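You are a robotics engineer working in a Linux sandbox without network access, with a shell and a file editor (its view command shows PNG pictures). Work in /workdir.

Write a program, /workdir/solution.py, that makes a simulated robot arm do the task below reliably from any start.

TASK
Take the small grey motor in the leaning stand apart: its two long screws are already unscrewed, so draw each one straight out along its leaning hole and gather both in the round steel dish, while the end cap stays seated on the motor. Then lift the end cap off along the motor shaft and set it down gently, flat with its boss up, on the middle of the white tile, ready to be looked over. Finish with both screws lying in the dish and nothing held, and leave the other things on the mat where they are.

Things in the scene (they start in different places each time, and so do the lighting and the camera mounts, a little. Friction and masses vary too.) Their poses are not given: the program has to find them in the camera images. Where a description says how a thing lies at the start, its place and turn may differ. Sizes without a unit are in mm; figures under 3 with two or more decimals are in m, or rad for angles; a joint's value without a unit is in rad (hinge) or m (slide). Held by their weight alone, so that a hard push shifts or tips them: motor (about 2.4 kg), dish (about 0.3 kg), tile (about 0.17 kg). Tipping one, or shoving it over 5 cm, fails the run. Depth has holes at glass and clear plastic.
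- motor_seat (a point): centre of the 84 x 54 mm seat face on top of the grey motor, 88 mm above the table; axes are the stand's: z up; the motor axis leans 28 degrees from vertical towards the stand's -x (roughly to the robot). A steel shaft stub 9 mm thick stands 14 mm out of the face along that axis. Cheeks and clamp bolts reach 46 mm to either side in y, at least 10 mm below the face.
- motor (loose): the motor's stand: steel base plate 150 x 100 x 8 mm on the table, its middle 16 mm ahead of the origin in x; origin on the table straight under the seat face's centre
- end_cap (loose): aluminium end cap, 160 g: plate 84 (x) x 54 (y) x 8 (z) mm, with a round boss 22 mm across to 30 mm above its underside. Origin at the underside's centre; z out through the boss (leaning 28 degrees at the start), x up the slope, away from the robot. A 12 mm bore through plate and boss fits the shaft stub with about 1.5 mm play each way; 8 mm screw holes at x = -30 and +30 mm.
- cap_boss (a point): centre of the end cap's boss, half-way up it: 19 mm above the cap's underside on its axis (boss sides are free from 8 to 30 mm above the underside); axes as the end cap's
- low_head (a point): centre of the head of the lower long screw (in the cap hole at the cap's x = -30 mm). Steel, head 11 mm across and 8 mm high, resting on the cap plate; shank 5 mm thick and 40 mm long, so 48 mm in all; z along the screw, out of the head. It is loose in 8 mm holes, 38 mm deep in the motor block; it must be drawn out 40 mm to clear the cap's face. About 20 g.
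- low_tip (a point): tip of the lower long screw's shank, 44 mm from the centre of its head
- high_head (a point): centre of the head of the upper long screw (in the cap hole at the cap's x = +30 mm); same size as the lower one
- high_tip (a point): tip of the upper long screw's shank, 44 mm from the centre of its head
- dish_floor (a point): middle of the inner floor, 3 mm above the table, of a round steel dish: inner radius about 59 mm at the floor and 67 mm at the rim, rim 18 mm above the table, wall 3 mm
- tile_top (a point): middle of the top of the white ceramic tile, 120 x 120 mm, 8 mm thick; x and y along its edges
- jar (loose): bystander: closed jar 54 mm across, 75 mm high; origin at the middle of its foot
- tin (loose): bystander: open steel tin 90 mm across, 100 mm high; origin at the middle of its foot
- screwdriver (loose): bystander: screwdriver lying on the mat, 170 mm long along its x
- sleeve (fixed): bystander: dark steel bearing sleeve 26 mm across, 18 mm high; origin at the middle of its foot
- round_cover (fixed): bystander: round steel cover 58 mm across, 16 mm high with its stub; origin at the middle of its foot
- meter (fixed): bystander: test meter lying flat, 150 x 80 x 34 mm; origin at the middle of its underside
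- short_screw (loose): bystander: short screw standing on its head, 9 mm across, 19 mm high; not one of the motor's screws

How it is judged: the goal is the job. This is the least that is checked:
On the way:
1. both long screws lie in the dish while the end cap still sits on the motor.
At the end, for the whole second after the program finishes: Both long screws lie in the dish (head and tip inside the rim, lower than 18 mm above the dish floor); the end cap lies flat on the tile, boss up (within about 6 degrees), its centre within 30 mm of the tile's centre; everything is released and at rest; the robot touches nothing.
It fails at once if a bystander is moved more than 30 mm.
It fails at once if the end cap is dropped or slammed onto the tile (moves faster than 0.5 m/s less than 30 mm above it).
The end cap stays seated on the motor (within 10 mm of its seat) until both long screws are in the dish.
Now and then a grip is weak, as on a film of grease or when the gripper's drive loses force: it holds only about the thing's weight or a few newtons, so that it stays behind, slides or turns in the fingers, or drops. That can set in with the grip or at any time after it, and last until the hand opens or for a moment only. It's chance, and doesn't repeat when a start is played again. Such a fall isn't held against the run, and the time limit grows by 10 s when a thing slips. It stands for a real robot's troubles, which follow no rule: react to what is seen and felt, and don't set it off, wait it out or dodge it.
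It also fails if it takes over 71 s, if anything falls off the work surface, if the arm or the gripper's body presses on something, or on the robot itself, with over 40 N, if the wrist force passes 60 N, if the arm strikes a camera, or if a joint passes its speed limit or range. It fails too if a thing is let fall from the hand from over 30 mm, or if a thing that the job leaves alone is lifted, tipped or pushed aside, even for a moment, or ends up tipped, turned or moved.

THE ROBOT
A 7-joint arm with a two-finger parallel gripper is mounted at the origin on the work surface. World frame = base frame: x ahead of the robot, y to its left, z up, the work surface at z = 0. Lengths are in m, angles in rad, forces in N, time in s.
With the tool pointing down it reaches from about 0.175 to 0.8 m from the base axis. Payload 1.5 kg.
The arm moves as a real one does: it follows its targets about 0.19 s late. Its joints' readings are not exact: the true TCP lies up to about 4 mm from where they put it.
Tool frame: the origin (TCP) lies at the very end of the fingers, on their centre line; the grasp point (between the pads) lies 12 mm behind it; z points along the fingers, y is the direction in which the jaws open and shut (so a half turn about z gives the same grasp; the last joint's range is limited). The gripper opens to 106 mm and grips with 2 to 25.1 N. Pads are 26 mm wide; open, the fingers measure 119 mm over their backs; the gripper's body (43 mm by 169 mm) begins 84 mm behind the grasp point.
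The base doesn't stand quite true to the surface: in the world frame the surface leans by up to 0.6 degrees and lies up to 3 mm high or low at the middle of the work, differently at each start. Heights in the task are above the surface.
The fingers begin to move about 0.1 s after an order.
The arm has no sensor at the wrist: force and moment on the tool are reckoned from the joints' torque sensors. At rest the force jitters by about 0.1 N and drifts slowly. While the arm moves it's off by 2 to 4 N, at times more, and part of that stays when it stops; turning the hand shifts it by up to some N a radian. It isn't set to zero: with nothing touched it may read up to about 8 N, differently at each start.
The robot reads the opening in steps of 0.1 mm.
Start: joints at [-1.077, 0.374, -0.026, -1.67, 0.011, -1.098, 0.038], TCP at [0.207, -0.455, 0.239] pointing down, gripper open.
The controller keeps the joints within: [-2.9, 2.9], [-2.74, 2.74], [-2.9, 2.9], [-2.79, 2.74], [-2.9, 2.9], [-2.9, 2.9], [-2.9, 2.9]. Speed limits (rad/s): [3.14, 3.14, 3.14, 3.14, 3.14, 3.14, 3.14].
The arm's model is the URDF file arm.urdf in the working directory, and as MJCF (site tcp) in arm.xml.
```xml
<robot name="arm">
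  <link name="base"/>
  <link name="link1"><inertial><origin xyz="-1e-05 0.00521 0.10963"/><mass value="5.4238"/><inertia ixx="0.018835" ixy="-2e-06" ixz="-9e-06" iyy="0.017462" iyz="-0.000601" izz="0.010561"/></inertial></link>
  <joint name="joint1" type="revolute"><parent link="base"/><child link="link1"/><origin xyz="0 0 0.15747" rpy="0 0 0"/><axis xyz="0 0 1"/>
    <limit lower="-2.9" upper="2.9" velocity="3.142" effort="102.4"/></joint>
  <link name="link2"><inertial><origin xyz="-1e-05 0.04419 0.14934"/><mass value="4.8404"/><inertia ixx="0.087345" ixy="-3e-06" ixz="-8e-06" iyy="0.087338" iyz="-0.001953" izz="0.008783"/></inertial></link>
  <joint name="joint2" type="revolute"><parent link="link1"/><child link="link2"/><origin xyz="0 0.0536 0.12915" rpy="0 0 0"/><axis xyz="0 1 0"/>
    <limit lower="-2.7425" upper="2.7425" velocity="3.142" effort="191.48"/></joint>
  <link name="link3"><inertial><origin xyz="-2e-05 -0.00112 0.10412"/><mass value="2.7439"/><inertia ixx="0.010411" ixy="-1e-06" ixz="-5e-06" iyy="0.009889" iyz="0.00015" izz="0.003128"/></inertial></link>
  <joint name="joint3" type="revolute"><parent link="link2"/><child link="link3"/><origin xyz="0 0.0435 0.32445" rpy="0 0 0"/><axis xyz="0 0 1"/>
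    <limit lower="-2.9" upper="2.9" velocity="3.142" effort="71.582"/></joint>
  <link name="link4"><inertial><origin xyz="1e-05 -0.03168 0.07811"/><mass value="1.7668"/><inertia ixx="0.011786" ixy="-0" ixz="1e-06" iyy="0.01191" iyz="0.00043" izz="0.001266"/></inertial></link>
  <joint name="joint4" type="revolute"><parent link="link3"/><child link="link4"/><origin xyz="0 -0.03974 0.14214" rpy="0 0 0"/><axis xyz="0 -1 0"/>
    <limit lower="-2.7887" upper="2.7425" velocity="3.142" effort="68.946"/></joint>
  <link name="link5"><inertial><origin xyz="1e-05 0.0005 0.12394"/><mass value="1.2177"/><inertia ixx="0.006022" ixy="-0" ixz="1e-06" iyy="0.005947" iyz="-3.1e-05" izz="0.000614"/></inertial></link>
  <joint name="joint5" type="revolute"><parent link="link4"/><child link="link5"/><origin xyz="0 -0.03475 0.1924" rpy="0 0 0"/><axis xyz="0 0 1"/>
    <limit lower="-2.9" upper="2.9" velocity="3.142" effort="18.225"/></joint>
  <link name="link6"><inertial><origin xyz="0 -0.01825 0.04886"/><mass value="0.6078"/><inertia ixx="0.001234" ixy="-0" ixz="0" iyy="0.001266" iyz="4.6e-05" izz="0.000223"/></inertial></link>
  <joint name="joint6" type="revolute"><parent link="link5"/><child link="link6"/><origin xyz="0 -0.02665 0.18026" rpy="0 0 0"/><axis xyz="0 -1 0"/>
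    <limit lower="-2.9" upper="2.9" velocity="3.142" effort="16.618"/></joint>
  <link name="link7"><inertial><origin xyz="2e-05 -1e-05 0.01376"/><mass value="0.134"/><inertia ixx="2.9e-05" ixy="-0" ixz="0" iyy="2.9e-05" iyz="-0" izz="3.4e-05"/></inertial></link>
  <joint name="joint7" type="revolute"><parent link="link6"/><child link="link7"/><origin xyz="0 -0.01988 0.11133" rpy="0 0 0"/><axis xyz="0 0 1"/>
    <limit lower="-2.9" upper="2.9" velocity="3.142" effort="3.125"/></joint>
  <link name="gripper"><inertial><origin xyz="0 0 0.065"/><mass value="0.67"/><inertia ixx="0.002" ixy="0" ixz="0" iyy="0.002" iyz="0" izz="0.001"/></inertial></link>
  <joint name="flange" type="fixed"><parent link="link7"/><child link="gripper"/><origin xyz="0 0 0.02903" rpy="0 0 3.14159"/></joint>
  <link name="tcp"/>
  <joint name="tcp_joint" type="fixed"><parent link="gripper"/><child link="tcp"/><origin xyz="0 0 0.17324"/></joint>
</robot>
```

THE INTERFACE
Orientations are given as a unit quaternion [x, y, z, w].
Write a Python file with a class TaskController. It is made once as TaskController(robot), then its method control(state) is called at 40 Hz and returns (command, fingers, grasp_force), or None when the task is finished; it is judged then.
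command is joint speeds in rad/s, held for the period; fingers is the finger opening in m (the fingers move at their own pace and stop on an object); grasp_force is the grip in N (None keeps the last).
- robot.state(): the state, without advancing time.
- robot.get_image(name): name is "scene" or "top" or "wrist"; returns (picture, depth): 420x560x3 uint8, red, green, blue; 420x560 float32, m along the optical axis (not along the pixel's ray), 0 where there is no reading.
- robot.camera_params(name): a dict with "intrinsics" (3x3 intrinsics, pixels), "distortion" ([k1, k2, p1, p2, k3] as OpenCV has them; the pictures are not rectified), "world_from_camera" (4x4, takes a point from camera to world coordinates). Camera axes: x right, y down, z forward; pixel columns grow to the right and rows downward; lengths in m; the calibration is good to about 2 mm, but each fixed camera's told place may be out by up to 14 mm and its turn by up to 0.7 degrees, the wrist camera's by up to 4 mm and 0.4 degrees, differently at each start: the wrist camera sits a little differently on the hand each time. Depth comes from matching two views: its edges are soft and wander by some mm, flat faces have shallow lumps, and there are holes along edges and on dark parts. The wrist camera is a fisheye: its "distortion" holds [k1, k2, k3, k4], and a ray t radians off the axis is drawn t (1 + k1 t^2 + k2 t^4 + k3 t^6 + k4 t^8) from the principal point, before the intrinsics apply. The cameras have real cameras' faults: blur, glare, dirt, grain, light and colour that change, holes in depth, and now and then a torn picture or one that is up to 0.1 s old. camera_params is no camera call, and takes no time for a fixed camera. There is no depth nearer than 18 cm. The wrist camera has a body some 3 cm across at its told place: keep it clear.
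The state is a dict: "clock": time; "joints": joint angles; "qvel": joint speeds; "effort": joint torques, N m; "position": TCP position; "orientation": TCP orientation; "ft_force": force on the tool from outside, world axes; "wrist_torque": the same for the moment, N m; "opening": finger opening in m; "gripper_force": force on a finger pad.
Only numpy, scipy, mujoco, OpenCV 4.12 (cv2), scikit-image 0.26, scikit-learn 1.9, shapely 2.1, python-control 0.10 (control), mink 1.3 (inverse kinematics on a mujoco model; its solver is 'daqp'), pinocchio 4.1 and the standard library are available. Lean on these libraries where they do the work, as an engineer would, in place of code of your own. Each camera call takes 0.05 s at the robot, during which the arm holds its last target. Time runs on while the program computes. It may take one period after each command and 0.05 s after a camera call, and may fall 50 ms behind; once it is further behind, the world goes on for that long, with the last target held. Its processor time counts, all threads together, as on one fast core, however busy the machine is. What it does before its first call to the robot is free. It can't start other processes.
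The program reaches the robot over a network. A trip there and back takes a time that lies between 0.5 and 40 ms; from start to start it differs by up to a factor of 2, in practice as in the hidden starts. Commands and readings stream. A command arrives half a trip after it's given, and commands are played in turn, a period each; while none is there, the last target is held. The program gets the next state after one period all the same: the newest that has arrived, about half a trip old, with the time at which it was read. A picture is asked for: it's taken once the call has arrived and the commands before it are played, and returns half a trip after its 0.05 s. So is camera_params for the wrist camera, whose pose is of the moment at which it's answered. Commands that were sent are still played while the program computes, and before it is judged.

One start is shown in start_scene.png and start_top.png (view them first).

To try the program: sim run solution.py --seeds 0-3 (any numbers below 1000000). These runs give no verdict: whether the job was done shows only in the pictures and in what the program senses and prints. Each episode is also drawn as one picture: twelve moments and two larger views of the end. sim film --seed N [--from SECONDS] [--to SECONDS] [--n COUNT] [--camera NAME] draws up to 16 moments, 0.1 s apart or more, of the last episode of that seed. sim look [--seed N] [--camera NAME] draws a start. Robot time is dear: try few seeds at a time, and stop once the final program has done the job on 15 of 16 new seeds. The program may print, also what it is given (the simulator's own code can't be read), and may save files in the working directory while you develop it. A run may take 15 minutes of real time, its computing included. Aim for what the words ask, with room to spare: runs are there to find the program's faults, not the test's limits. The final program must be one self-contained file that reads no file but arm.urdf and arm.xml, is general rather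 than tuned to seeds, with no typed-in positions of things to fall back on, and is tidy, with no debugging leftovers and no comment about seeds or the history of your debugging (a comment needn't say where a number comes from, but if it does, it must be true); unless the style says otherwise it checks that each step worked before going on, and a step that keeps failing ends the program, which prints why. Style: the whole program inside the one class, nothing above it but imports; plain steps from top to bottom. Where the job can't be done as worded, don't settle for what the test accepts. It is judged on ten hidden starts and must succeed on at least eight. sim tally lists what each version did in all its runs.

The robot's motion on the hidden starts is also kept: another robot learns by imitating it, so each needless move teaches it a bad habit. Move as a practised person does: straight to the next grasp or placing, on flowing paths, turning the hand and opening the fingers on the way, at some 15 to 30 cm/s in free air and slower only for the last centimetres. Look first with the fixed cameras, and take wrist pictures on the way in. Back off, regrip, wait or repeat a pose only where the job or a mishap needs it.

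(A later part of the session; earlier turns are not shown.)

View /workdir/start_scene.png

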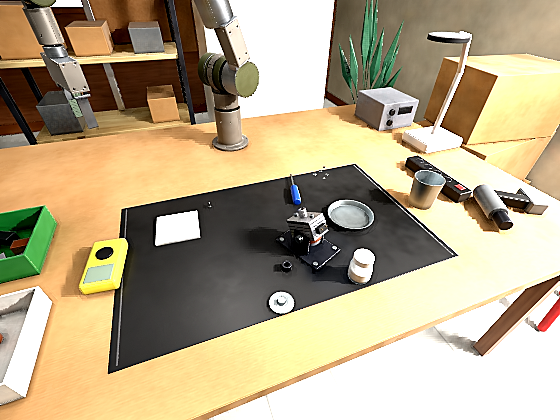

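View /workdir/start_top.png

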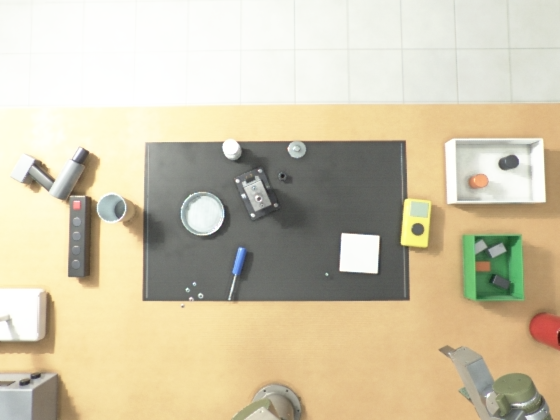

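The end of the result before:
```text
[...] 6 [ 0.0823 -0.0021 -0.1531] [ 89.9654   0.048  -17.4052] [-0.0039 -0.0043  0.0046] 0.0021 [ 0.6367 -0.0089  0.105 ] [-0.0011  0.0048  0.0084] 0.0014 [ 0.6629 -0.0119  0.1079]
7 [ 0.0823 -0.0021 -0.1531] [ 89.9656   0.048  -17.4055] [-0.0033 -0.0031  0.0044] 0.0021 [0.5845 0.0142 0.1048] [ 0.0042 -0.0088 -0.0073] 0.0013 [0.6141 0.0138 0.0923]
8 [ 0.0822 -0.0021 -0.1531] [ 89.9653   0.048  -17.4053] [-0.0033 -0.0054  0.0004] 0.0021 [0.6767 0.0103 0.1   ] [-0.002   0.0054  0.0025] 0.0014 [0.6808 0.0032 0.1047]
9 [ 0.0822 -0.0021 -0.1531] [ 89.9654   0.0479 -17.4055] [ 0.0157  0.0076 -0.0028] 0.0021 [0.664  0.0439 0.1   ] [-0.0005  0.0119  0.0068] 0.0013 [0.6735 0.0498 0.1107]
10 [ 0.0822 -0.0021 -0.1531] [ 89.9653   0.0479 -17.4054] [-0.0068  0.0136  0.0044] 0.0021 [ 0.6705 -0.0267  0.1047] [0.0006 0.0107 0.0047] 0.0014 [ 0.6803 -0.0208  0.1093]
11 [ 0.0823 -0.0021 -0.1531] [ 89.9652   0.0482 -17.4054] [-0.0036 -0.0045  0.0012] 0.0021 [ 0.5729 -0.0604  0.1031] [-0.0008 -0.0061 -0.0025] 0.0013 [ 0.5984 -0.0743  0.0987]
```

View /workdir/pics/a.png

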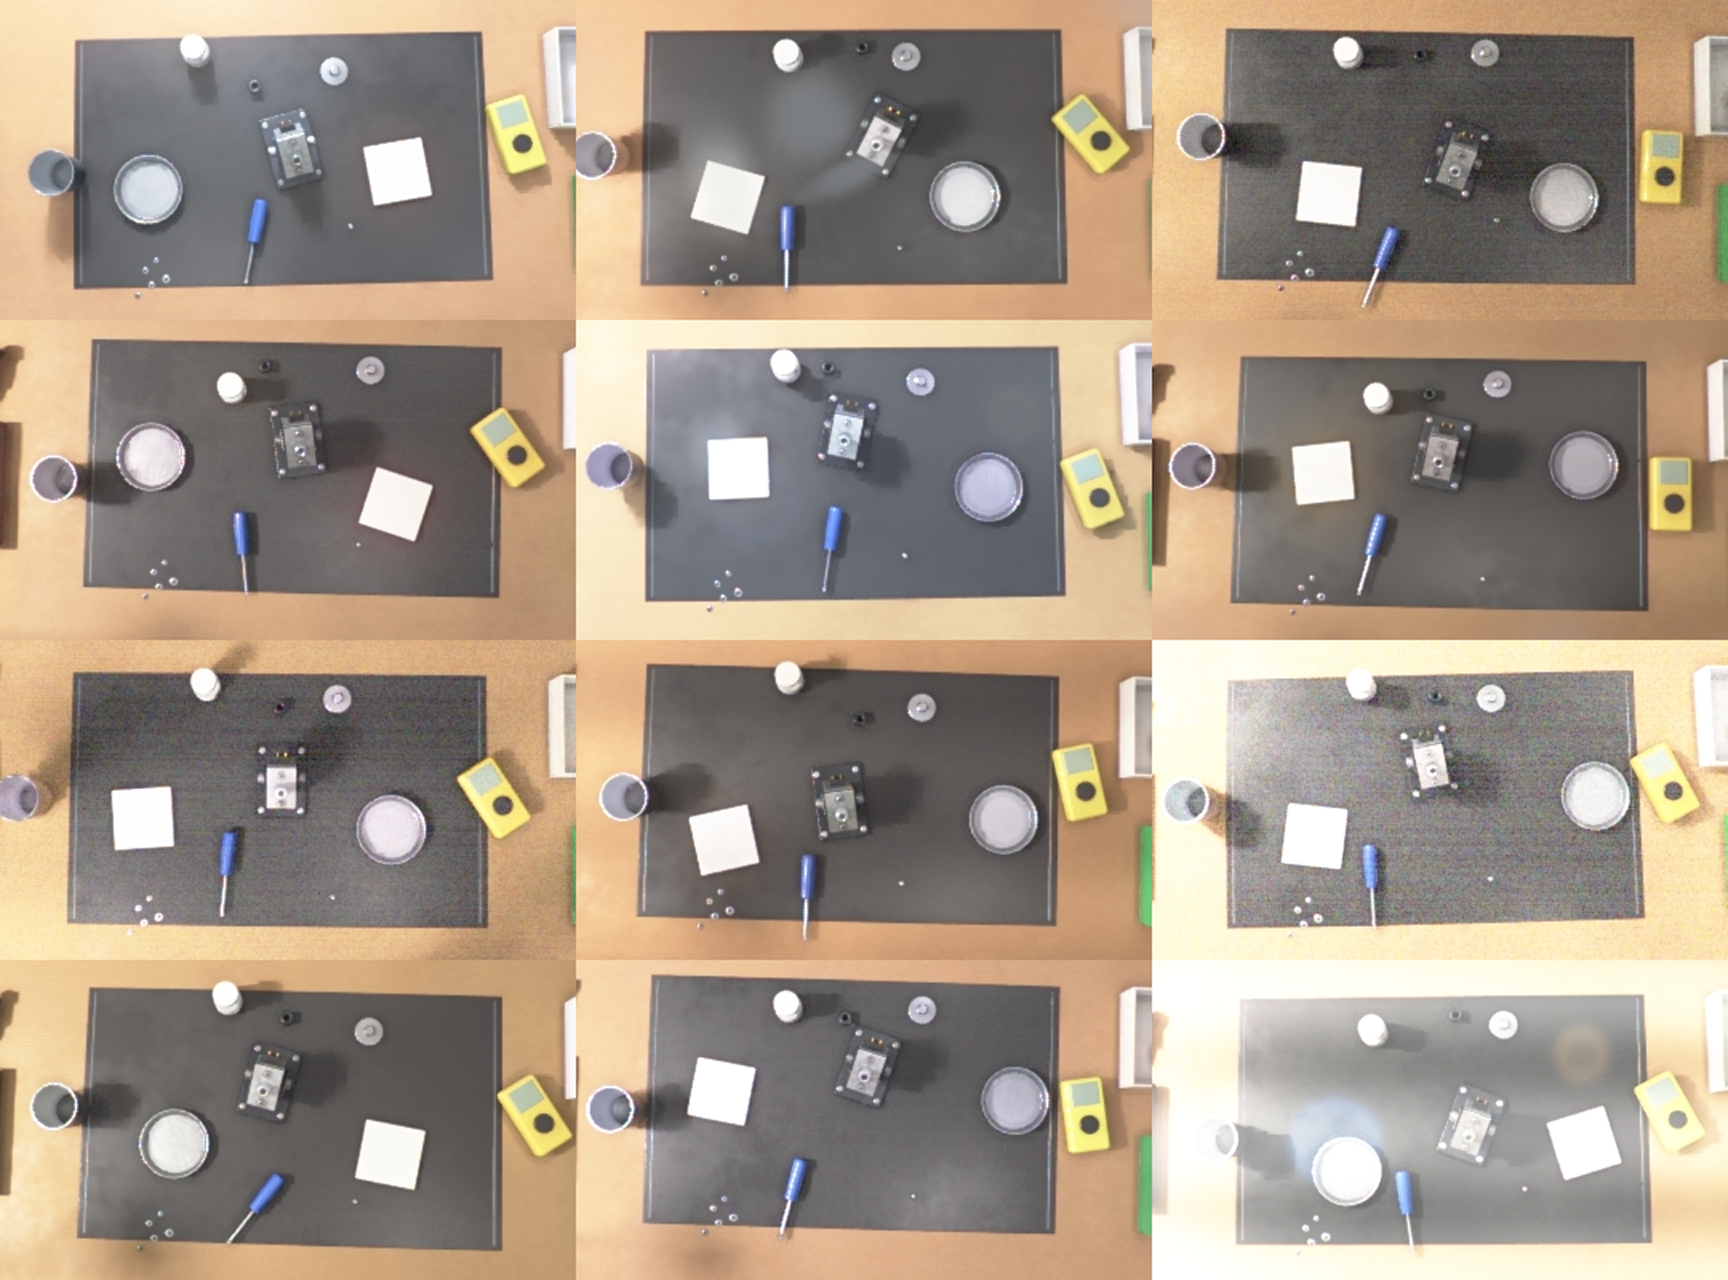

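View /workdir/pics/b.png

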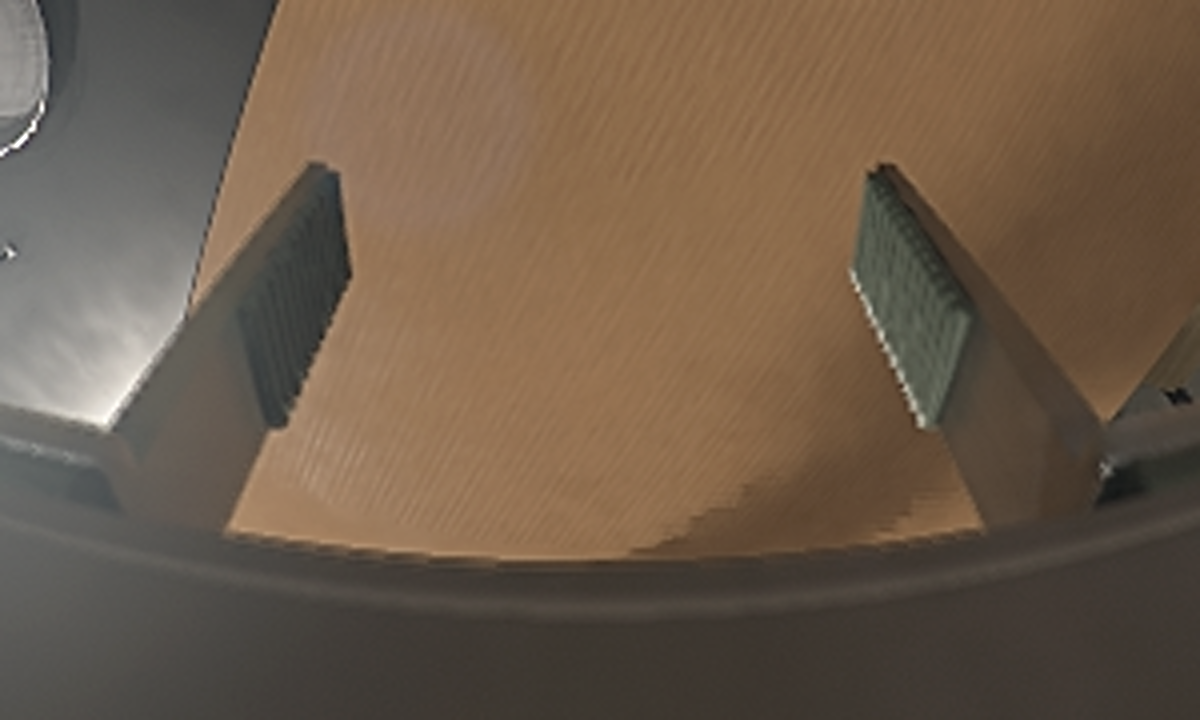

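```bash
cd /workdir; cat > dev/cap1.py <<'E'
import numpy as np, pickle, time, cv2, mujoco, mink
from scipy.spatial.transform import Rotation
from scipy import ndimage
class TaskController:
    DT=0.025
    def __init__(self, robot):
        self.model=mujoco.MjModel.from_xml_path('arm.xml')
        self.cfg=mink.Configuration(self.model)
        self.task=mink.FrameTask('tcp','site',position_cost=1.,orientation_cost=.3,lm_damping=0.)
        self.post=mink.PostureTask(self.model,cost=[0,0,2e-3,0,2e-3,0,0],gain=.03)
        self.post.set_target(np.zeros(7))
        self.lim=[mink.ConfigurationLimit(self.model,min_distance_from_limits=.05),mink.VelocityLimit(self.model,{f'joint{i}':2.4 for i in range(1,8)})]
        self.r=robot;self.log=[];self.pics=[];self.moves=[];self.fing=.106;self.force=20
        self.g=self.run()
    def rot(self,p): return Rotation.from_euler('ZYX',[p[3],-p[4],np.pi+p[5]]).as_matrix()
    def go(self,p,T):
        p=np.array(p,float);self.moves.append([0.,T,p-self.goal]);self.goal=p
    def wait(self,T):
        for _ in range(int(round(T/self.DT))): yield
    def snap(self,n='wrist'):
        s0=self.r.state();im=self.r.get_image(n);s1=self.r.state();p=self.r.camera_params(n);s2=self.r.state()
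        self.pics.append(dict(n=n,im=im[0],dep=im[1],p=p,s0=s0,s1=s1,s2=s2,goal=self.goal.copy()));return im,p
    def control(self,s):
        self.s=s
        try: next(self.g)
        except StopIteration:
            pickle.dump((self.log,self.pics),open('/workdir/data/w_%d.pkl'%int(time.time()*1000),'wb'));return None
        p=self.goal.copy()
        for m in self.moves:
            m[0]+=self.DT;u=min(m[0]/m[1],1);p-=m[2]*(1-u**3*(10-15*u+6*u*u))
        self.moves=[m for m in self.moves if m[0]<m[1]];self.now=p
        self.task.set_target(mink.SE3.from_rotation_and_translation(mink.SO3.from_matrix(self.rot(p)),p[:3]))
        v=mink.solve_ik(self.cfg,[self.task,self.post],self.DT,'daqp',damping=1e-5,limits=self.lim)
        self.cfg.integrate_inplace(v,self.DT)
        self.log.append(dict(s,cmd=p,q=self.cfg.q.copy(),fing=self.fing))
        return v,self.fing,self.force
    def run(self):
        (im,dep),p=self.snap('top');self.snap('scene');self.snap()
        s=self.r.state()
        self.cfg.update(s['joints']);e=Rotation.from_quat(s['orientation']).as_euler('ZYX')
        self.goal=np.r_[s['position'],e[0],-e[1],e[2]%(2*np.pi)-np.pi]
        K=p['intrinsics'];D=p['distortion'];T=p['world_from_camera']
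        u,v=np.meshgrid(np.arange(560.),np.arange(420.))
        n=cv2.undistortPoints(np.stack([u,v],-1).reshape(-1,1,2),K,D).reshape(420,560,2)
        P=(np.dstack([n,np.ones((420,560))])*dep[...,None])@T[:3,:3].T+T[:3,3]
        m=(dep>0)&(P[...,0]>.35)&(P[...,0]<.75)&(abs(P[...,1])<.2)
        H=P[...,2]-np.median(P[m][:,2])
        l,k=ndimage.label(m&(H>.07));b=np.argmax(np.bincount(l[l>0]));Q=P[l==b]
        c=Q[:,:2].mean(0);w,V=np.linalg.eigh(np.cov(Q[:,:2].T));a=V[:,1]*np.sign(V[0,1]);yaw=np.arctan2(a[1],a[0])
        c=c-a*.012;t=np.radians(28)
        R=self.rot([0,0,0,yaw,t,0]);o=np.r_[c,.088];print(o,yaw)
        at=lambda x,z:np.r_[o+R[:,0]*x-R[:,2]*z,yaw,t,0]
        self.go(at(-.03,.14),2.6)
        yield from self.wait(3.1)
        self.snap();self.snap('top');self.snap('scene')
        self.fing=.034
        for z in (.10,.07,.05):
            self.go(at(-.03,z),.5);yield from self.wait(.9);self.snap()
        self.go(at(.03,.06),.6);yield from self.wait(1.);self.snap()
        self.go(at(.0,.12),.8);yield from self.wait(.5);self.snap();yield from self.wait(.7);self.snap()
E
sim run dev/cap1.py --seeds 0-3; ls data pics
```

```text
seed 0: stopped at 0.05 s: the program stopped with an error, or used up its computing time (0.05 s)
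  peaks (forces smoothed over 0.04 s; joint_speed as a share of its limit): {'wrist_N': 0.18, 'joint_speed': 0.0}
  printed:
    Traceback (most recent call last):
      File "/workdir/dev/cap1.py", line 25, in control
        try: next(self.g)
             ~~~~^^^^^^^^
      File "/workdir/dev/cap1.py", line 38, in run
        (im,dep),p=self.snap('top');self.snap('scene');self.snap()
                   ~~~~~~~~~^^^^^^^
      File "/workdir/dev/cap1.py", line 22, in snap
        self.pics.append(dict(n=n,im=im[0],dep=im[1],p=p,s0=s0,s1=s1,s2=s2,goal=self.goal.copy()));return im,p
                                                                                ^^^^^^^^^
    AttributeError: 'TaskController' object has no attribute 'goal'
seed 1: stopped at 0.05 s: the program stopped with an error, or used up its computing time (0.05 s)
  peaks (forces smoothed over 0.04 s; joint_speed as a share of its limit): {'wrist_N': 0.02, 'joint_speed': 0.0}
  printed:
    Traceback (most recent call last):
      File "/workdir/dev/cap1.py", line 25, in control
        try: next(self.g)
             ~~~~^^^^^^^^
      File "/workdir/dev/cap1.py", line 38, in run
        (im,dep),p=self.snap('top');self.snap('scene');self.snap()
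                   ~~~~~~~~~^^^^^^^
      File "/workdir/dev/cap1.py", line 22, in snap
        self.pics.append(dict(n=n,im=im[0],dep=im[1],p=p,s0=s0,s1=s1,s2=s2,goal=self.goal.copy()));return im,p
                                                                                ^^^^^^^^^
    AttributeError: 'TaskController' object has no attribute 'goal'
seed 2: stopped at 0.05 s: the program stopped with an error, or used up its computing time (0.05 s)
  peaks (forces smoothed over 0.04 s; joint_speed as a share of its limit): {'wrist_N': 0.21, 'joint_speed': 0.0}
  printed:
    Traceback (most recent call last):
      File "/workdir/dev/cap1.py", line 25, in control
        try: next(self.g)
             ~~~~^^^^^^^^
      File "/workdir/dev/cap1.py", line 38, in run
        (im,dep),p=self.snap('top');self.snap('scene');self.snap()
                   ~~~~~~~~~^^^^^^^
      File "/workdir/dev/cap1.py", line 22, in snap
        self.pics.append(dict(n=n,im=im[0],dep=im[1],p=p,s0=s0,s1=s1,s2=s2,goal=self.goal.copy()));return im,p
                                                                                ^^^^^^^^^
    AttributeError: 'TaskController' object has no attribute 'goal'
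seed 3: stopped at 0.05 s: the program stopped with an error, or used up its computing time (0.05 s)
  peaks (forces smoothed over 0.04 s; joint_speed as a share of its limit): {'wrist_N': 0.04, 'joint_speed': 0.0}
  printed:
    Traceback (most recent call last):
      File "/workdir/dev/cap1.py", line 25, in control
        try: next(self.g)
             ~~~~^^^^^^^^
      File "/workdir/dev/cap1.py", line 38, in run
        (im,dep),p=self.snap('top');self.snap('scene');self.snap()
                   ~~~~~~~~~^^^^^^^
      File "/workdir/dev/cap1.py", line 22, in snap
        self.pics.append(dict(n=n,im=im[0],dep=im[1],p=p,s0=s0,s1=s1,s2=s2,goal=self.goal.copy()));return im,p
                                                                                ^^^^^^^^^
    AttributeError: 'TaskController' object has no attribute 'goal'
4 run
data:
f0.pkl
f1.pkl
f10.pkl
f11.pkl
f2.pkl
f3.pkl
f4.pkl
f5.pkl
f6.pkl
f7.pkl
f8.pkl
f9.pkl

pics:
a.png
b.png
look_1.png
look_2.png
look_3.png
```

```bash
cd /workdir; sed -i 's/self.g=self.run()/self.g=self.run();self.goal=np.zeros(6)/' dev/cap1.py; sim run dev/cap1.py --seeds 0; ls data pics
```

```text
seed 0: ran (9.94 s)
  peaks (forces smoothed over 0.04 s; joint_speed as a share of its limit): {'wrist_N': 0.75, 'joint_speed': 0.29}
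  printed:
    [ 0.63028171 -0.04531095  0.088     ] -0.35637328447965616
seed 0 drawn, picture: /workdir/pics/film_17_0.png
1 run
data:
f0.pkl
f1.pkl
f10.pkl
f11.pkl
f2.pkl
f3.pkl
f4.pkl
f5.pkl
f6.pkl
f7.pkl
f8.pkl
f9.pkl
w_1799213571993.pkl

pics:
a.png
b.png
film_17_0.png
look_1.png
look_2.png
look_3.png
```

```bash
cd /workdir; cat > dev/v2.py <<'E'
import pickle,numpy as np,cv2,sys
np.set_printoptions(precision=4,suppress=True,linewidth=200)
log,pics=pickle.load(open(sys.argv[1],'rb'))
W=[p for p in pics if p['n']=='wrist'][1:]
a=[cv2.resize(p['im'][120:320,190:370,::-1],None,fx=2.6,fy=2.6,interpolation=cv2.INTER_CUBIC) for p in W[:4]]
b=[]
for p in W[:4]:
    d=p['dep'][120:320,190:370];h=cv2.applyColorMap(np.clip((d-.17)/.25*255,0,255).astype(np.uint8),cv2.COLORMAP_TURBO);h[d==0]=0
    b.append(cv2.resize(h,None,fx=2.6,fy=2.6,interpolation=cv2.INTER_NEAREST))
cv2.imwrite('pics/a.png',np.vstack([np.hstack(a),np.hstack(b)]))
cv2.imwrite('pics/b.png',np.hstack([W[0]['im'][...,::-1],W[4]['im'][...,::-1]]))
for p in pics: print(p['n'],p['s0']['clock'],p['s1']['clock'],p['s2']['clock'],p['s1']['position']-p['goal'][:3])
for l in log[::8]: print(round(l['clock'],3),l['q'],(l['joints']-l['q'])*1e3,l['ft_force'],l['opening'])
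E
python dev/v2.py data/w_*.pkl
```

View /workdir/pics/a.png

View /workdir/pics/b.png

View /workdir/pics/film_17_0.png

```text
top 0.0 0.05 0.05 [ 0.2062 -0.4511  0.2324]
scene 0.05 0.1 0.1 [ 0.2063 -0.4513  0.2326]
wrist 0.1 0.1583 0.1583 [ 0.2062 -0.4513  0.2327]
wrist 3.2583 3.3083 3.3083 [ 0.0043 -0.0003  0.0068]
top 3.3083 3.3667 3.3667 [ 0.0044 -0.0003  0.0068]
scene 3.3667 3.4167 3.4167 [ 0.0044 -0.0002  0.0068]
wrist 4.3167 4.3667 4.3667 [0.0049 0.0001 0.0071]
wrist 5.2667 5.325 5.325 [0.0051 0.0002 0.007 ]
wrist 6.225 6.275 6.275 [0.0053 0.0003 0.0068]
wrist 7.275 7.3333 7.3333 [ 0.0045 -0.0001  0.0073]
wrist 7.8333 7.8833 7.8833 [ 0.0337 -0.0109 -0.014 ]
wrist 8.5833 8.6333 8.6417 [ 0.0042 -0.0004  0.0066]
0.0 [-1.0766  0.3806 -0.0251 -1.6767  0.0127 -1.0986  0.0379] [ 0.0733  0.0393 -0.1625  0.074   0.0436 -0.0005 -0.0577] [ 1.7363  1.1623 -1.8081] 0.10602400000000001
0.358 [-1.0718  0.376  -0.0237 -1.6842  0.0119 -1.0929  0.0399] [-4.7847  4.8323 -1.5061  7.3695  0.8948 -5.7238 -2.0575] [ 1.5613  0.3543 -1.8164] 0.10602400000000001
0.558 [-1.0441  0.3547 -0.021  -1.719   0.0097 -1.0652  0.0487] [-26.6958  16.4999  -4.2867  38.1572   0.9717 -25.3419  -8.3018] [ 0.5905 -0.1906 -2.8939] 0.10602400000000001
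0.758 [-0.9824  0.312  -0.0149 -1.7885  0.004  -1.0083  0.0713] [-59.9053  35.2625  -7.5649  73.4895   3.826  -54.3765 -21.5374] [ 0.6675  0.3381 -3.6791] 0.10602400000000001
0.958 [-0.8821  0.2535 -0.0014 -1.8838 -0.0094 -0.925   0.1185] [-99.1331  51.5204 -14.6987 102.203   11.2174 -82.665  -45.5158] [ 1.0019  0.2753 -2.9754] 0.10602400000000001
1.158 [-0.7454  0.1933  0.0235 -1.9862 -0.0387 -0.8241  0.2032] [-137.8247   54.853   -26.151   113.222    26.7435 -103.4062  -82.7639] [ 0.149   0.0809 -2.678 ] 0.10602400000000001
1.358 [-0.5826  0.15    0.0595 -2.0751 -0.0963 -0.7159  0.3341] [-166.9663   39.221   -37.7096  103.0394   54.7112 -113.7382 -129.8299] [-1.0382  0.5217 -2.3698] 0.10602400000000001
1.558 [-0.411   0.1384  0.0957 -2.1358 -0.1943 -0.6115  0.5063] [-179.1822    7.577   -39.5624   76.1769   95.276  -112.3606 -174.2256] [-1.622   0.9188 -3.3214] 0.10602400000000001
1.758 [-0.2466  0.1603  0.112  -2.1629 -0.3294 -0.5222  0.6958] [-174.5937  -27.5778  -21.8724   41.8272  134.9068  -98.8185 -196.9522] [-0.0847  1.8062 -5.7295] 0.10602400000000001
1.958 [-0.1005  0.203   0.0958 -2.1606 -0.4709 -0.4545  0.8641] [-157.317   -53.3304    9.8907   10.2309  147.0106  -77.616  -182.0702] [-0.3365  1.9525 -4.3908] 0.10602400000000001
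2.158 [ 0.0153  0.2482  0.0583 -2.1421 -0.5794 -0.4072  0.9806] [-127.2513  -58.7513   35.9405  -11.1955  119.9053  -55.5618 -134.1506] [-1.1525  1.6795 -5.8796] 0.10602400000000001
2.358 [ 0.0915  0.2815  0.0211 -2.1227 -0.6381 -0.3781  1.0407] [-87.109  -48.2563  39.9319 -15.9486  71.4812 -35.6309 -76.3243] [-1.9847  0.3774 -5.8273] 0.10602400000000001
2.558 [ 0.1299  0.2978 -0.0039 -2.111  -0.654  -0.3649  1.0574] [-46.8756 -31.1714  29.9445  -9.7979  25.3704 -18.0992 -28.0235] [-1.0239  0.049  -4.4978] 0.10602400000000001
2.758 [ 0.1449  0.3026 -0.0188 -2.1061 -0.6464 -0.3619  1.051 ] [-20.699  -16.3818  17.7837  -1.1288  -3.5263  -5.9381   0.702 ] [-1.0575 -0.0776 -4.9568] 0.10602400000000001
2.958 [ 0.1562  0.3056 -0.0316 -2.1023 -0.6356 -0.3605  1.0415] [-13.6267 -11.4029  13.1882   2.1343 -12.8604  -2.2132   9.1773] [-1.0825 -0.0583 -4.4751] 0.10602400000000001
3.158 [ 0.167   0.3085 -0.0439 -2.0987 -0.6249 -0.3591  1.0321] [-12.1282 -10.301   12.0312   2.9325 -13.3519  -1.4451  10.0186] [-0.7785 -0.1293 -4.9496] 0.10602400000000001
3.517 [ 0.1794  0.3218 -0.0619 -2.0945 -0.6214 -0.3475  1.0292] [ -9.4261 -19.3466  13.1621   3.823   -2.4286 -10.9405   0.2549] [-1.1035 -0.0648 -4.549 ] 0.10602400000000001
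3.717 [ 0.2048  0.394  -0.1154 -2.0822 -0.6477 -0.2803  1.0553] [-23.5846 -73.0265  47.6843  -4.0192  21.1981 -59.2823 -22.3046] [-1.2436  0.6475 -4.3697] 0.070876
3.917 [ 0.2203  0.4225 -0.1419 -2.0738 -0.6415 -0.2558  1.0516] [-17.9313 -39.5614  30.2165  -2.0004  -2.8953 -30.8022  -0.8614] [-1.5716  0.896  -3.982 ] 0.03596
4.117 [ 0.2294  0.4255 -0.1522 -2.07   -0.6241 -0.2547  1.0363] [-10.9992 -14.0586  13.333    2.4601 -18.4983  -6.0496  13.7001] [-2.3391  1.8141 -3.374 ] 0.033988
4.317 [ 0.238   0.4284 -0.1621 -2.0663 -0.6071 -0.2536  1.0214] [ -9.3243 -11.225    9.8579   3.1871 -19.8585  -1.6189  15.5785] [-2.1905  2.1738 -3.5639] 0.033988
4.567 [ 0.2505  0.4637 -0.1875 -2.0564 -0.5991 -0.2238  1.0166] [-11.9183 -40.6107  22.755   -2.1909 -10.6071 -27.1851   5.5596] [-2.3049  1.8881 -3.3378] 0.033988
4.767 [ 0.2622  0.5118 -0.216  -2.0425 -0.5887 -0.1843  1.0111] [-12.1578 -52.9736  27.1811  -6.1042 -12.881  -37.4353   6.2601] [-2.284   1.296  -3.6273] 0.033988
4.967 [ 0.2682  0.5162 -0.2233 -2.0387 -0.5694 -0.1825  0.994 ] [ -7.8146 -17.2997  10.8749   1.2433 -20.4643  -8.9282  15.7041] [-2.5786  1.392  -4.6409] 0.033988
5.167 [ 0.2738  0.5183 -0.2295 -2.0356 -0.5505 -0.1825  0.9771] [ -6.1308 -10.687    6.12     3.5201 -21.6435  -1.1158  17.5674] [-2.9886  0.7839 -4.0865] 0.033988
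5.425 [ 0.2791  0.5258 -0.2371 -2.0312 -0.5329 -0.1781  0.9617] [ -4.6095 -14.4608   5.7255   3.1448 -17.2392  -4.2074  13.3925] [-2.9642  0.8515 -3.9929] 0.033988
5.625 [ 0.2829  0.5619 -0.2523 -2.0195 -0.5173 -0.1507  0.9503] [ -4.0155 -40.1799  12.9944  -3.6011 -18.2064 -23.9899  12.3447] [-3.0387  1.0801 -4.0693] 0.033988
5.825 [ 0.2862  0.5756 -0.2595 -2.0134 -0.4995 -0.1418  0.9351] [ -3.8641 -22.7573   7.7604   0.1022 -20.1681 -11.492   15.3923] [-2.2171  1.3264 -4.2805] 0.033988
6.025 [ 0.2897  0.5771 -0.2633 -2.0108 -0.4819 -0.1425  0.919 ] [ -3.8779 -10.4046   3.6415   3.6966 -20.4633  -1.1883  16.7435] [-1.6848  1.2509 -4.0639] 0.033988
6.225 [ 0.293   0.5785 -0.2668 -2.0082 -0.465  -0.1433  0.9035] [ -3.4686  -8.9492   2.6287   4.2585 -19.8113   0.7847  16.4604] [-1.6178  1.237  -4.4597] 0.033988
6.475 [ 0.2495  0.5628 -0.2255 -1.9725 -0.4493 -0.1905  0.865 ] [ 41.4243   8.0119 -40.2397 -26.7055 -17.3283  44.5937  36.4528] [-1.9776  1.7354 -4.3445] 0.033988
6.675 [ 0.1649  0.5402 -0.1447 -1.895  -0.4249 -0.2841  0.7972] [ 81.0686  16.2679 -77.794  -65.977  -25.6993  88.3186  64.5068] [-2.6555  2.8915 -5.0151] 0.033988
6.875 [ 0.1487  0.538  -0.1305 -1.8711 -0.4085 -0.308   0.7715] [ 27.6164  -0.5415 -28.3268 -25.1054 -20.1637  37.3608  33.8085] [-2.8193  2.9825 -5.41  ] 0.033988
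7.075 [ 0.1535  0.5398 -0.1367 -1.8686 -0.3973 -0.3079  0.7618] [  0.2119  -6.9857  -0.8096  -1.0615 -14.549    6.5273  14.3224] [-3.1873  1.9628 -5.0655] 0.033988
7.275 [ 0.1581  0.5415 -0.1426 -1.8662 -0.3865 -0.3078  0.7525] [ -4.6277  -8.6329   5.3935   3.3219 -13.2849   1.1422  10.4532] [-2.6051  2.2841 -5.2657] 0.033988
7.533 [ 0.1739  0.525  -0.154  -1.8786 -0.376  -0.3128  0.7477] [-15.6188   8.119   10.0147  18.5016 -12.0649   4.9321   4.9169] [-1.8289  1.8714 -5.3061] 0.033988
7.733 [ 0.2154  0.4713 -0.1777 -1.9181 -0.3676 -0.3315  0.7539] [-39.6384  44.6449  21.5999  45.2306 -10.7842  17.5182  -4.6072] [ 0.2678  2.3347 -6.3456] 0.033988
7.983 [ 0.2553  0.4237 -0.1996 -1.9494 -0.3634 -0.3526  0.7627] [-33.3045  31.8191  17.5474  34.7236  -6.0506  18.2999  -7.3793] [ 0.045   0.6575 -4.3263] 0.033988
8.183 [ 0.2664  0.4153 -0.2076 -1.9541 -0.3584 -0.3572  0.7609] [-14.783    5.828    8.6896  15.7182  -6.8636   7.3116   0.1618] [ 0.0686  1.1439 -4.2765] 0.033988
8.383 [ 0.2698  0.4165 -0.2118 -1.9526 -0.3528 -0.3571  0.756 ] [-5.477  -5.8501  4.0709  7.231  -7.565   1.3729  4.8594] [-0.9857  0.4872 -3.2211] 0.033988
```

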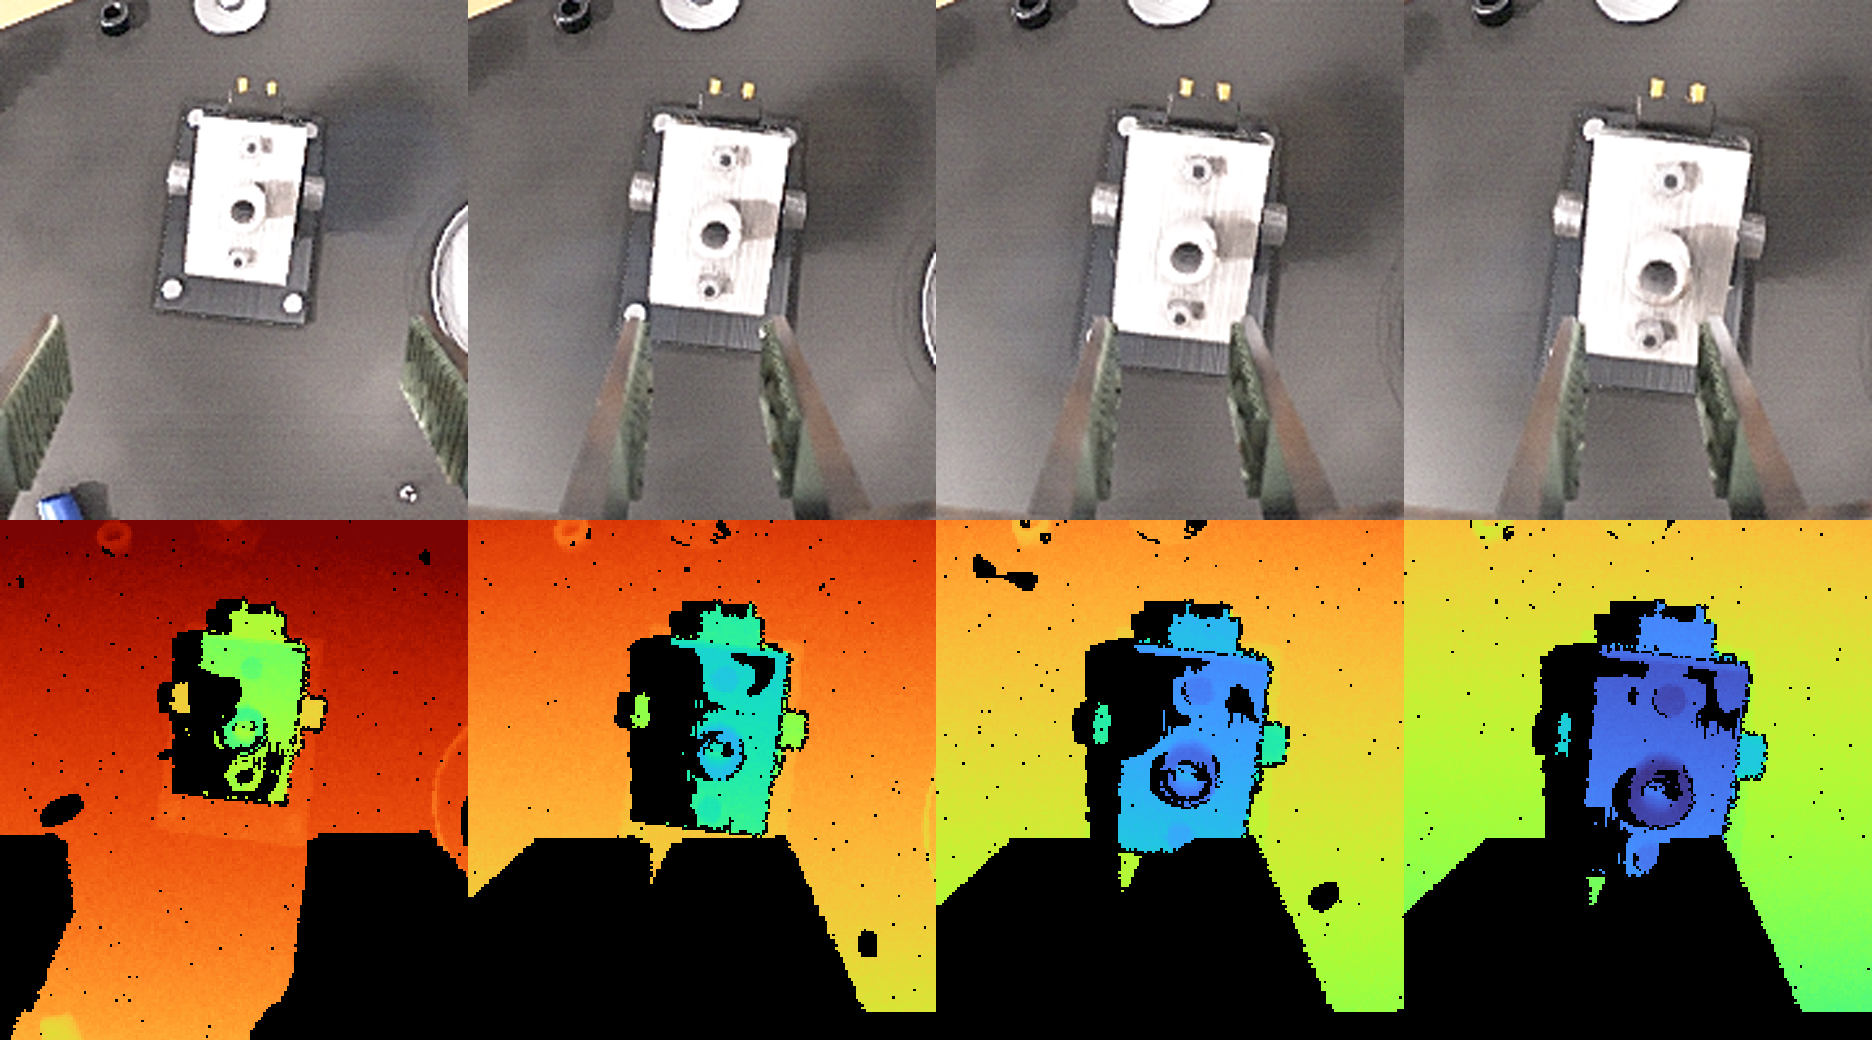

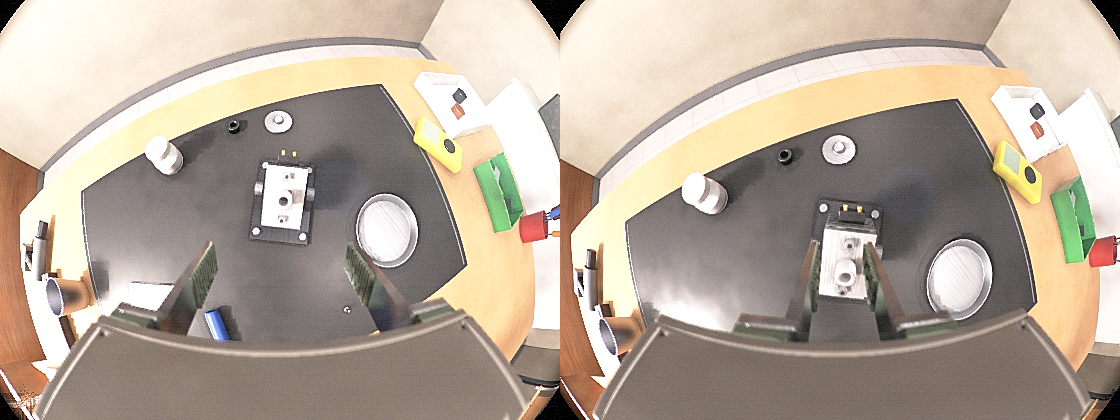

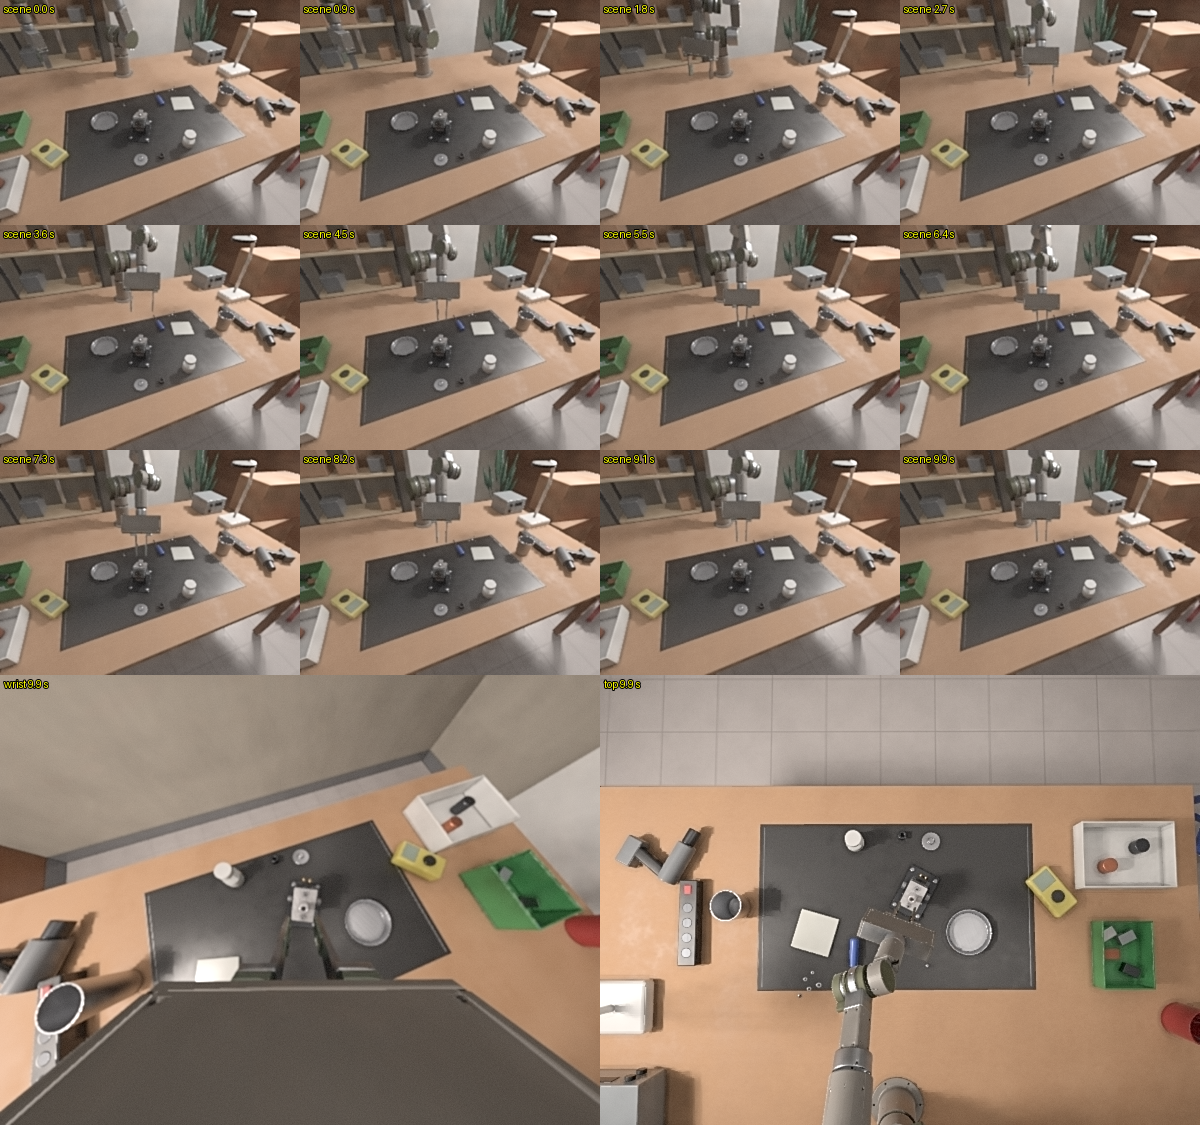

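```bash
cd /workdir; cat > dev/v3.py <<'E'
import pickle,numpy as np,cv2,sys
from scipy.optimize import least_squares
from scipy.signal import lsim
np.set_printoptions(precision=4,suppress=True,linewidth=200)
log,pics=pickle.load(open(sys.argv[1],'rb'))
t=np.array([l['clock'] for l in log]);q=np.array([l['q'] for l in log]);m=np.array([l['joints'] for l in log])
print(t[:8]);print(m[:8])
n=122;q=q[1:n];m=m[1:n];t=t[1:n]
tt=np.arange(t[0],t[-1],.002)
def res(x):
    out=[]
    for j in range(7):
        u=np.interp(tt-x[0],t,q[:,j])-q[0,j]
        _,y,_=lsim(([1],[x[1]*x[2],x[1]+x[2],1]),u,tt-tt[0])
        r=np.interp(t,tt,y)+q[0,j]-m[:,j];out.append(r)
    return np.array(out).T
f=least_squares(lambda x:(res(x)[30:]-res(x)[30:].mean(0)).ravel(),[.05,.08,.03],x_scale=.01);print(f.x)
r=res(f.x)
for i in range(0,len(t),4): print(round(t[i],3),r[i]*1e3)
E
python dev/v3.py data/w_*.pkl
```

```text
[0.     0.1833 0.2083 0.2333 0.2583 0.2833 0.3083 0.3333]
[[-1.0766  0.3806 -0.0252 -1.6767  0.0127 -1.0986  0.0378]
 [-1.0766  0.3808 -0.0252 -1.6768  0.0128 -1.0986  0.0378]
 [-1.0766  0.3809 -0.0252 -1.6769  0.0128 -1.0986  0.0378]
 [-1.0766  0.3808 -0.0252 -1.6768  0.0128 -1.0986  0.0378]
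 [-1.0765  0.3807 -0.0252 -1.6767  0.0127 -1.0986  0.0378]
 [-1.0765  0.3806 -0.0252 -1.6767  0.0127 -1.0986  0.0378]
 [-1.0765  0.3806 -0.0252 -1.6767  0.0127 -1.0986  0.0378]
 [-1.0765  0.3807 -0.0252 -1.6767  0.0127 -1.0986  0.0378]]
[0.0502 0.082  0.082 ]
0.183 [-0.1134 -0.2811  0.2748 -0.041  -0.1629  0.1047  0.1326]
0.283 [-0.166  -0.0984  0.3031 -0.2332 -0.1297  0.0852  0.1478]
0.383 [ 0.3467 -0.6565  0.4428 -0.7168 -0.3217  0.4697  0.3695]
0.483 [ 1.1639  1.3361  1.2366 -4.0914  0.7893 -0.0329  0.1771]
0.583 [ 1.0677  3.7899  1.8066 -5.8763  1.1724 -0.2675  0.0285]
0.683 [ 0.7881  5.2733  1.7856 -6.0349  1.4737 -0.5647 -0.0965]
0.783 [ 0.2579  6.391   1.6066 -6.0673  1.6482 -0.8313 -0.2393]
0.883 [-0.2587  7.2056  1.5373 -5.9668  1.7221 -0.9291 -0.3572]
0.983 [-0.4996  7.6639  1.5972 -5.9059  1.7544 -0.874  -0.4772]
1.083 [-0.7357  8.18    1.6322 -5.8778  1.753  -0.7587 -0.6135]
1.183 [-0.986   8.762   1.635  -5.8554  1.7455 -0.5852 -0.7715]
1.283 [-1.2652  9.383   1.6079 -5.8466  1.7296 -0.3775 -0.9407]
1.383 [-1.5503  9.9884  1.5516 -5.8512  1.7203 -0.1531 -1.1004]
1.483 [-1.8167 10.5155  1.4699 -5.8788  1.7182  0.0726 -1.235 ]
1.583 [-2.0548 10.9032  1.3681 -5.9305  1.7331  0.2891 -1.3203]
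1.683 [-2.2444 11.0928  1.2651 -6.0094  1.7635  0.4743 -1.3259]
1.783 [-2.2803 11.3994  1.0853 -6.0353  1.742   0.5963 -1.2489]
1.883 [-2.4835 12.7072  1.1073 -6.354   1.8568  0.6208 -1.0617]
1.983 [-2.4368 12.417   1.018  -6.3301  1.7522  0.8232 -0.8068]
2.083 [-2.5747 11.9182 -0.735  -6.5155  1.6283  0.5498 -0.4593]
2.183 [-2.5021 11.4809 -0.7216 -3.8797  1.292   1.0166 -0.1394]
2.283 [-2.4089 11.0416 -0.746  -3.9429  1.3268  0.582   0.1474]
2.383 [-2.372  10.6693 -0.8838 -4.0029  1.1143  0.6061  0.3556]
2.483 [-2.3049 10.4125 -0.9619 -4.015   0.9894  0.5796  0.4836]
2.583 [-2.2207 10.248  -1.0002 -4.0191  0.9134  0.582   0.5098]
2.683 [-1.662   9.3605 -0.2682 -5.0331  1.1615  0.2529  0.4274]
2.783 [-0.8407  8.3415  0.5352 -5.7868  1.2198  0.238   0.3708]
2.883 [-0.1747  7.7698  1.0013 -6.2302  2.2719  0.1768 -0.3029]
2.983 [ 0.2067  7.4752  1.2541 -6.5937  2.5128  0.0503 -0.2637]
3.083 [ 0.3242  7.235   1.3542 -6.7654  2.2041 -0.0342 -0.1514]
3.183 [ 0.1612  7.0357  1.5058 -6.9554  1.9157 -0.1377  0.0199]
```

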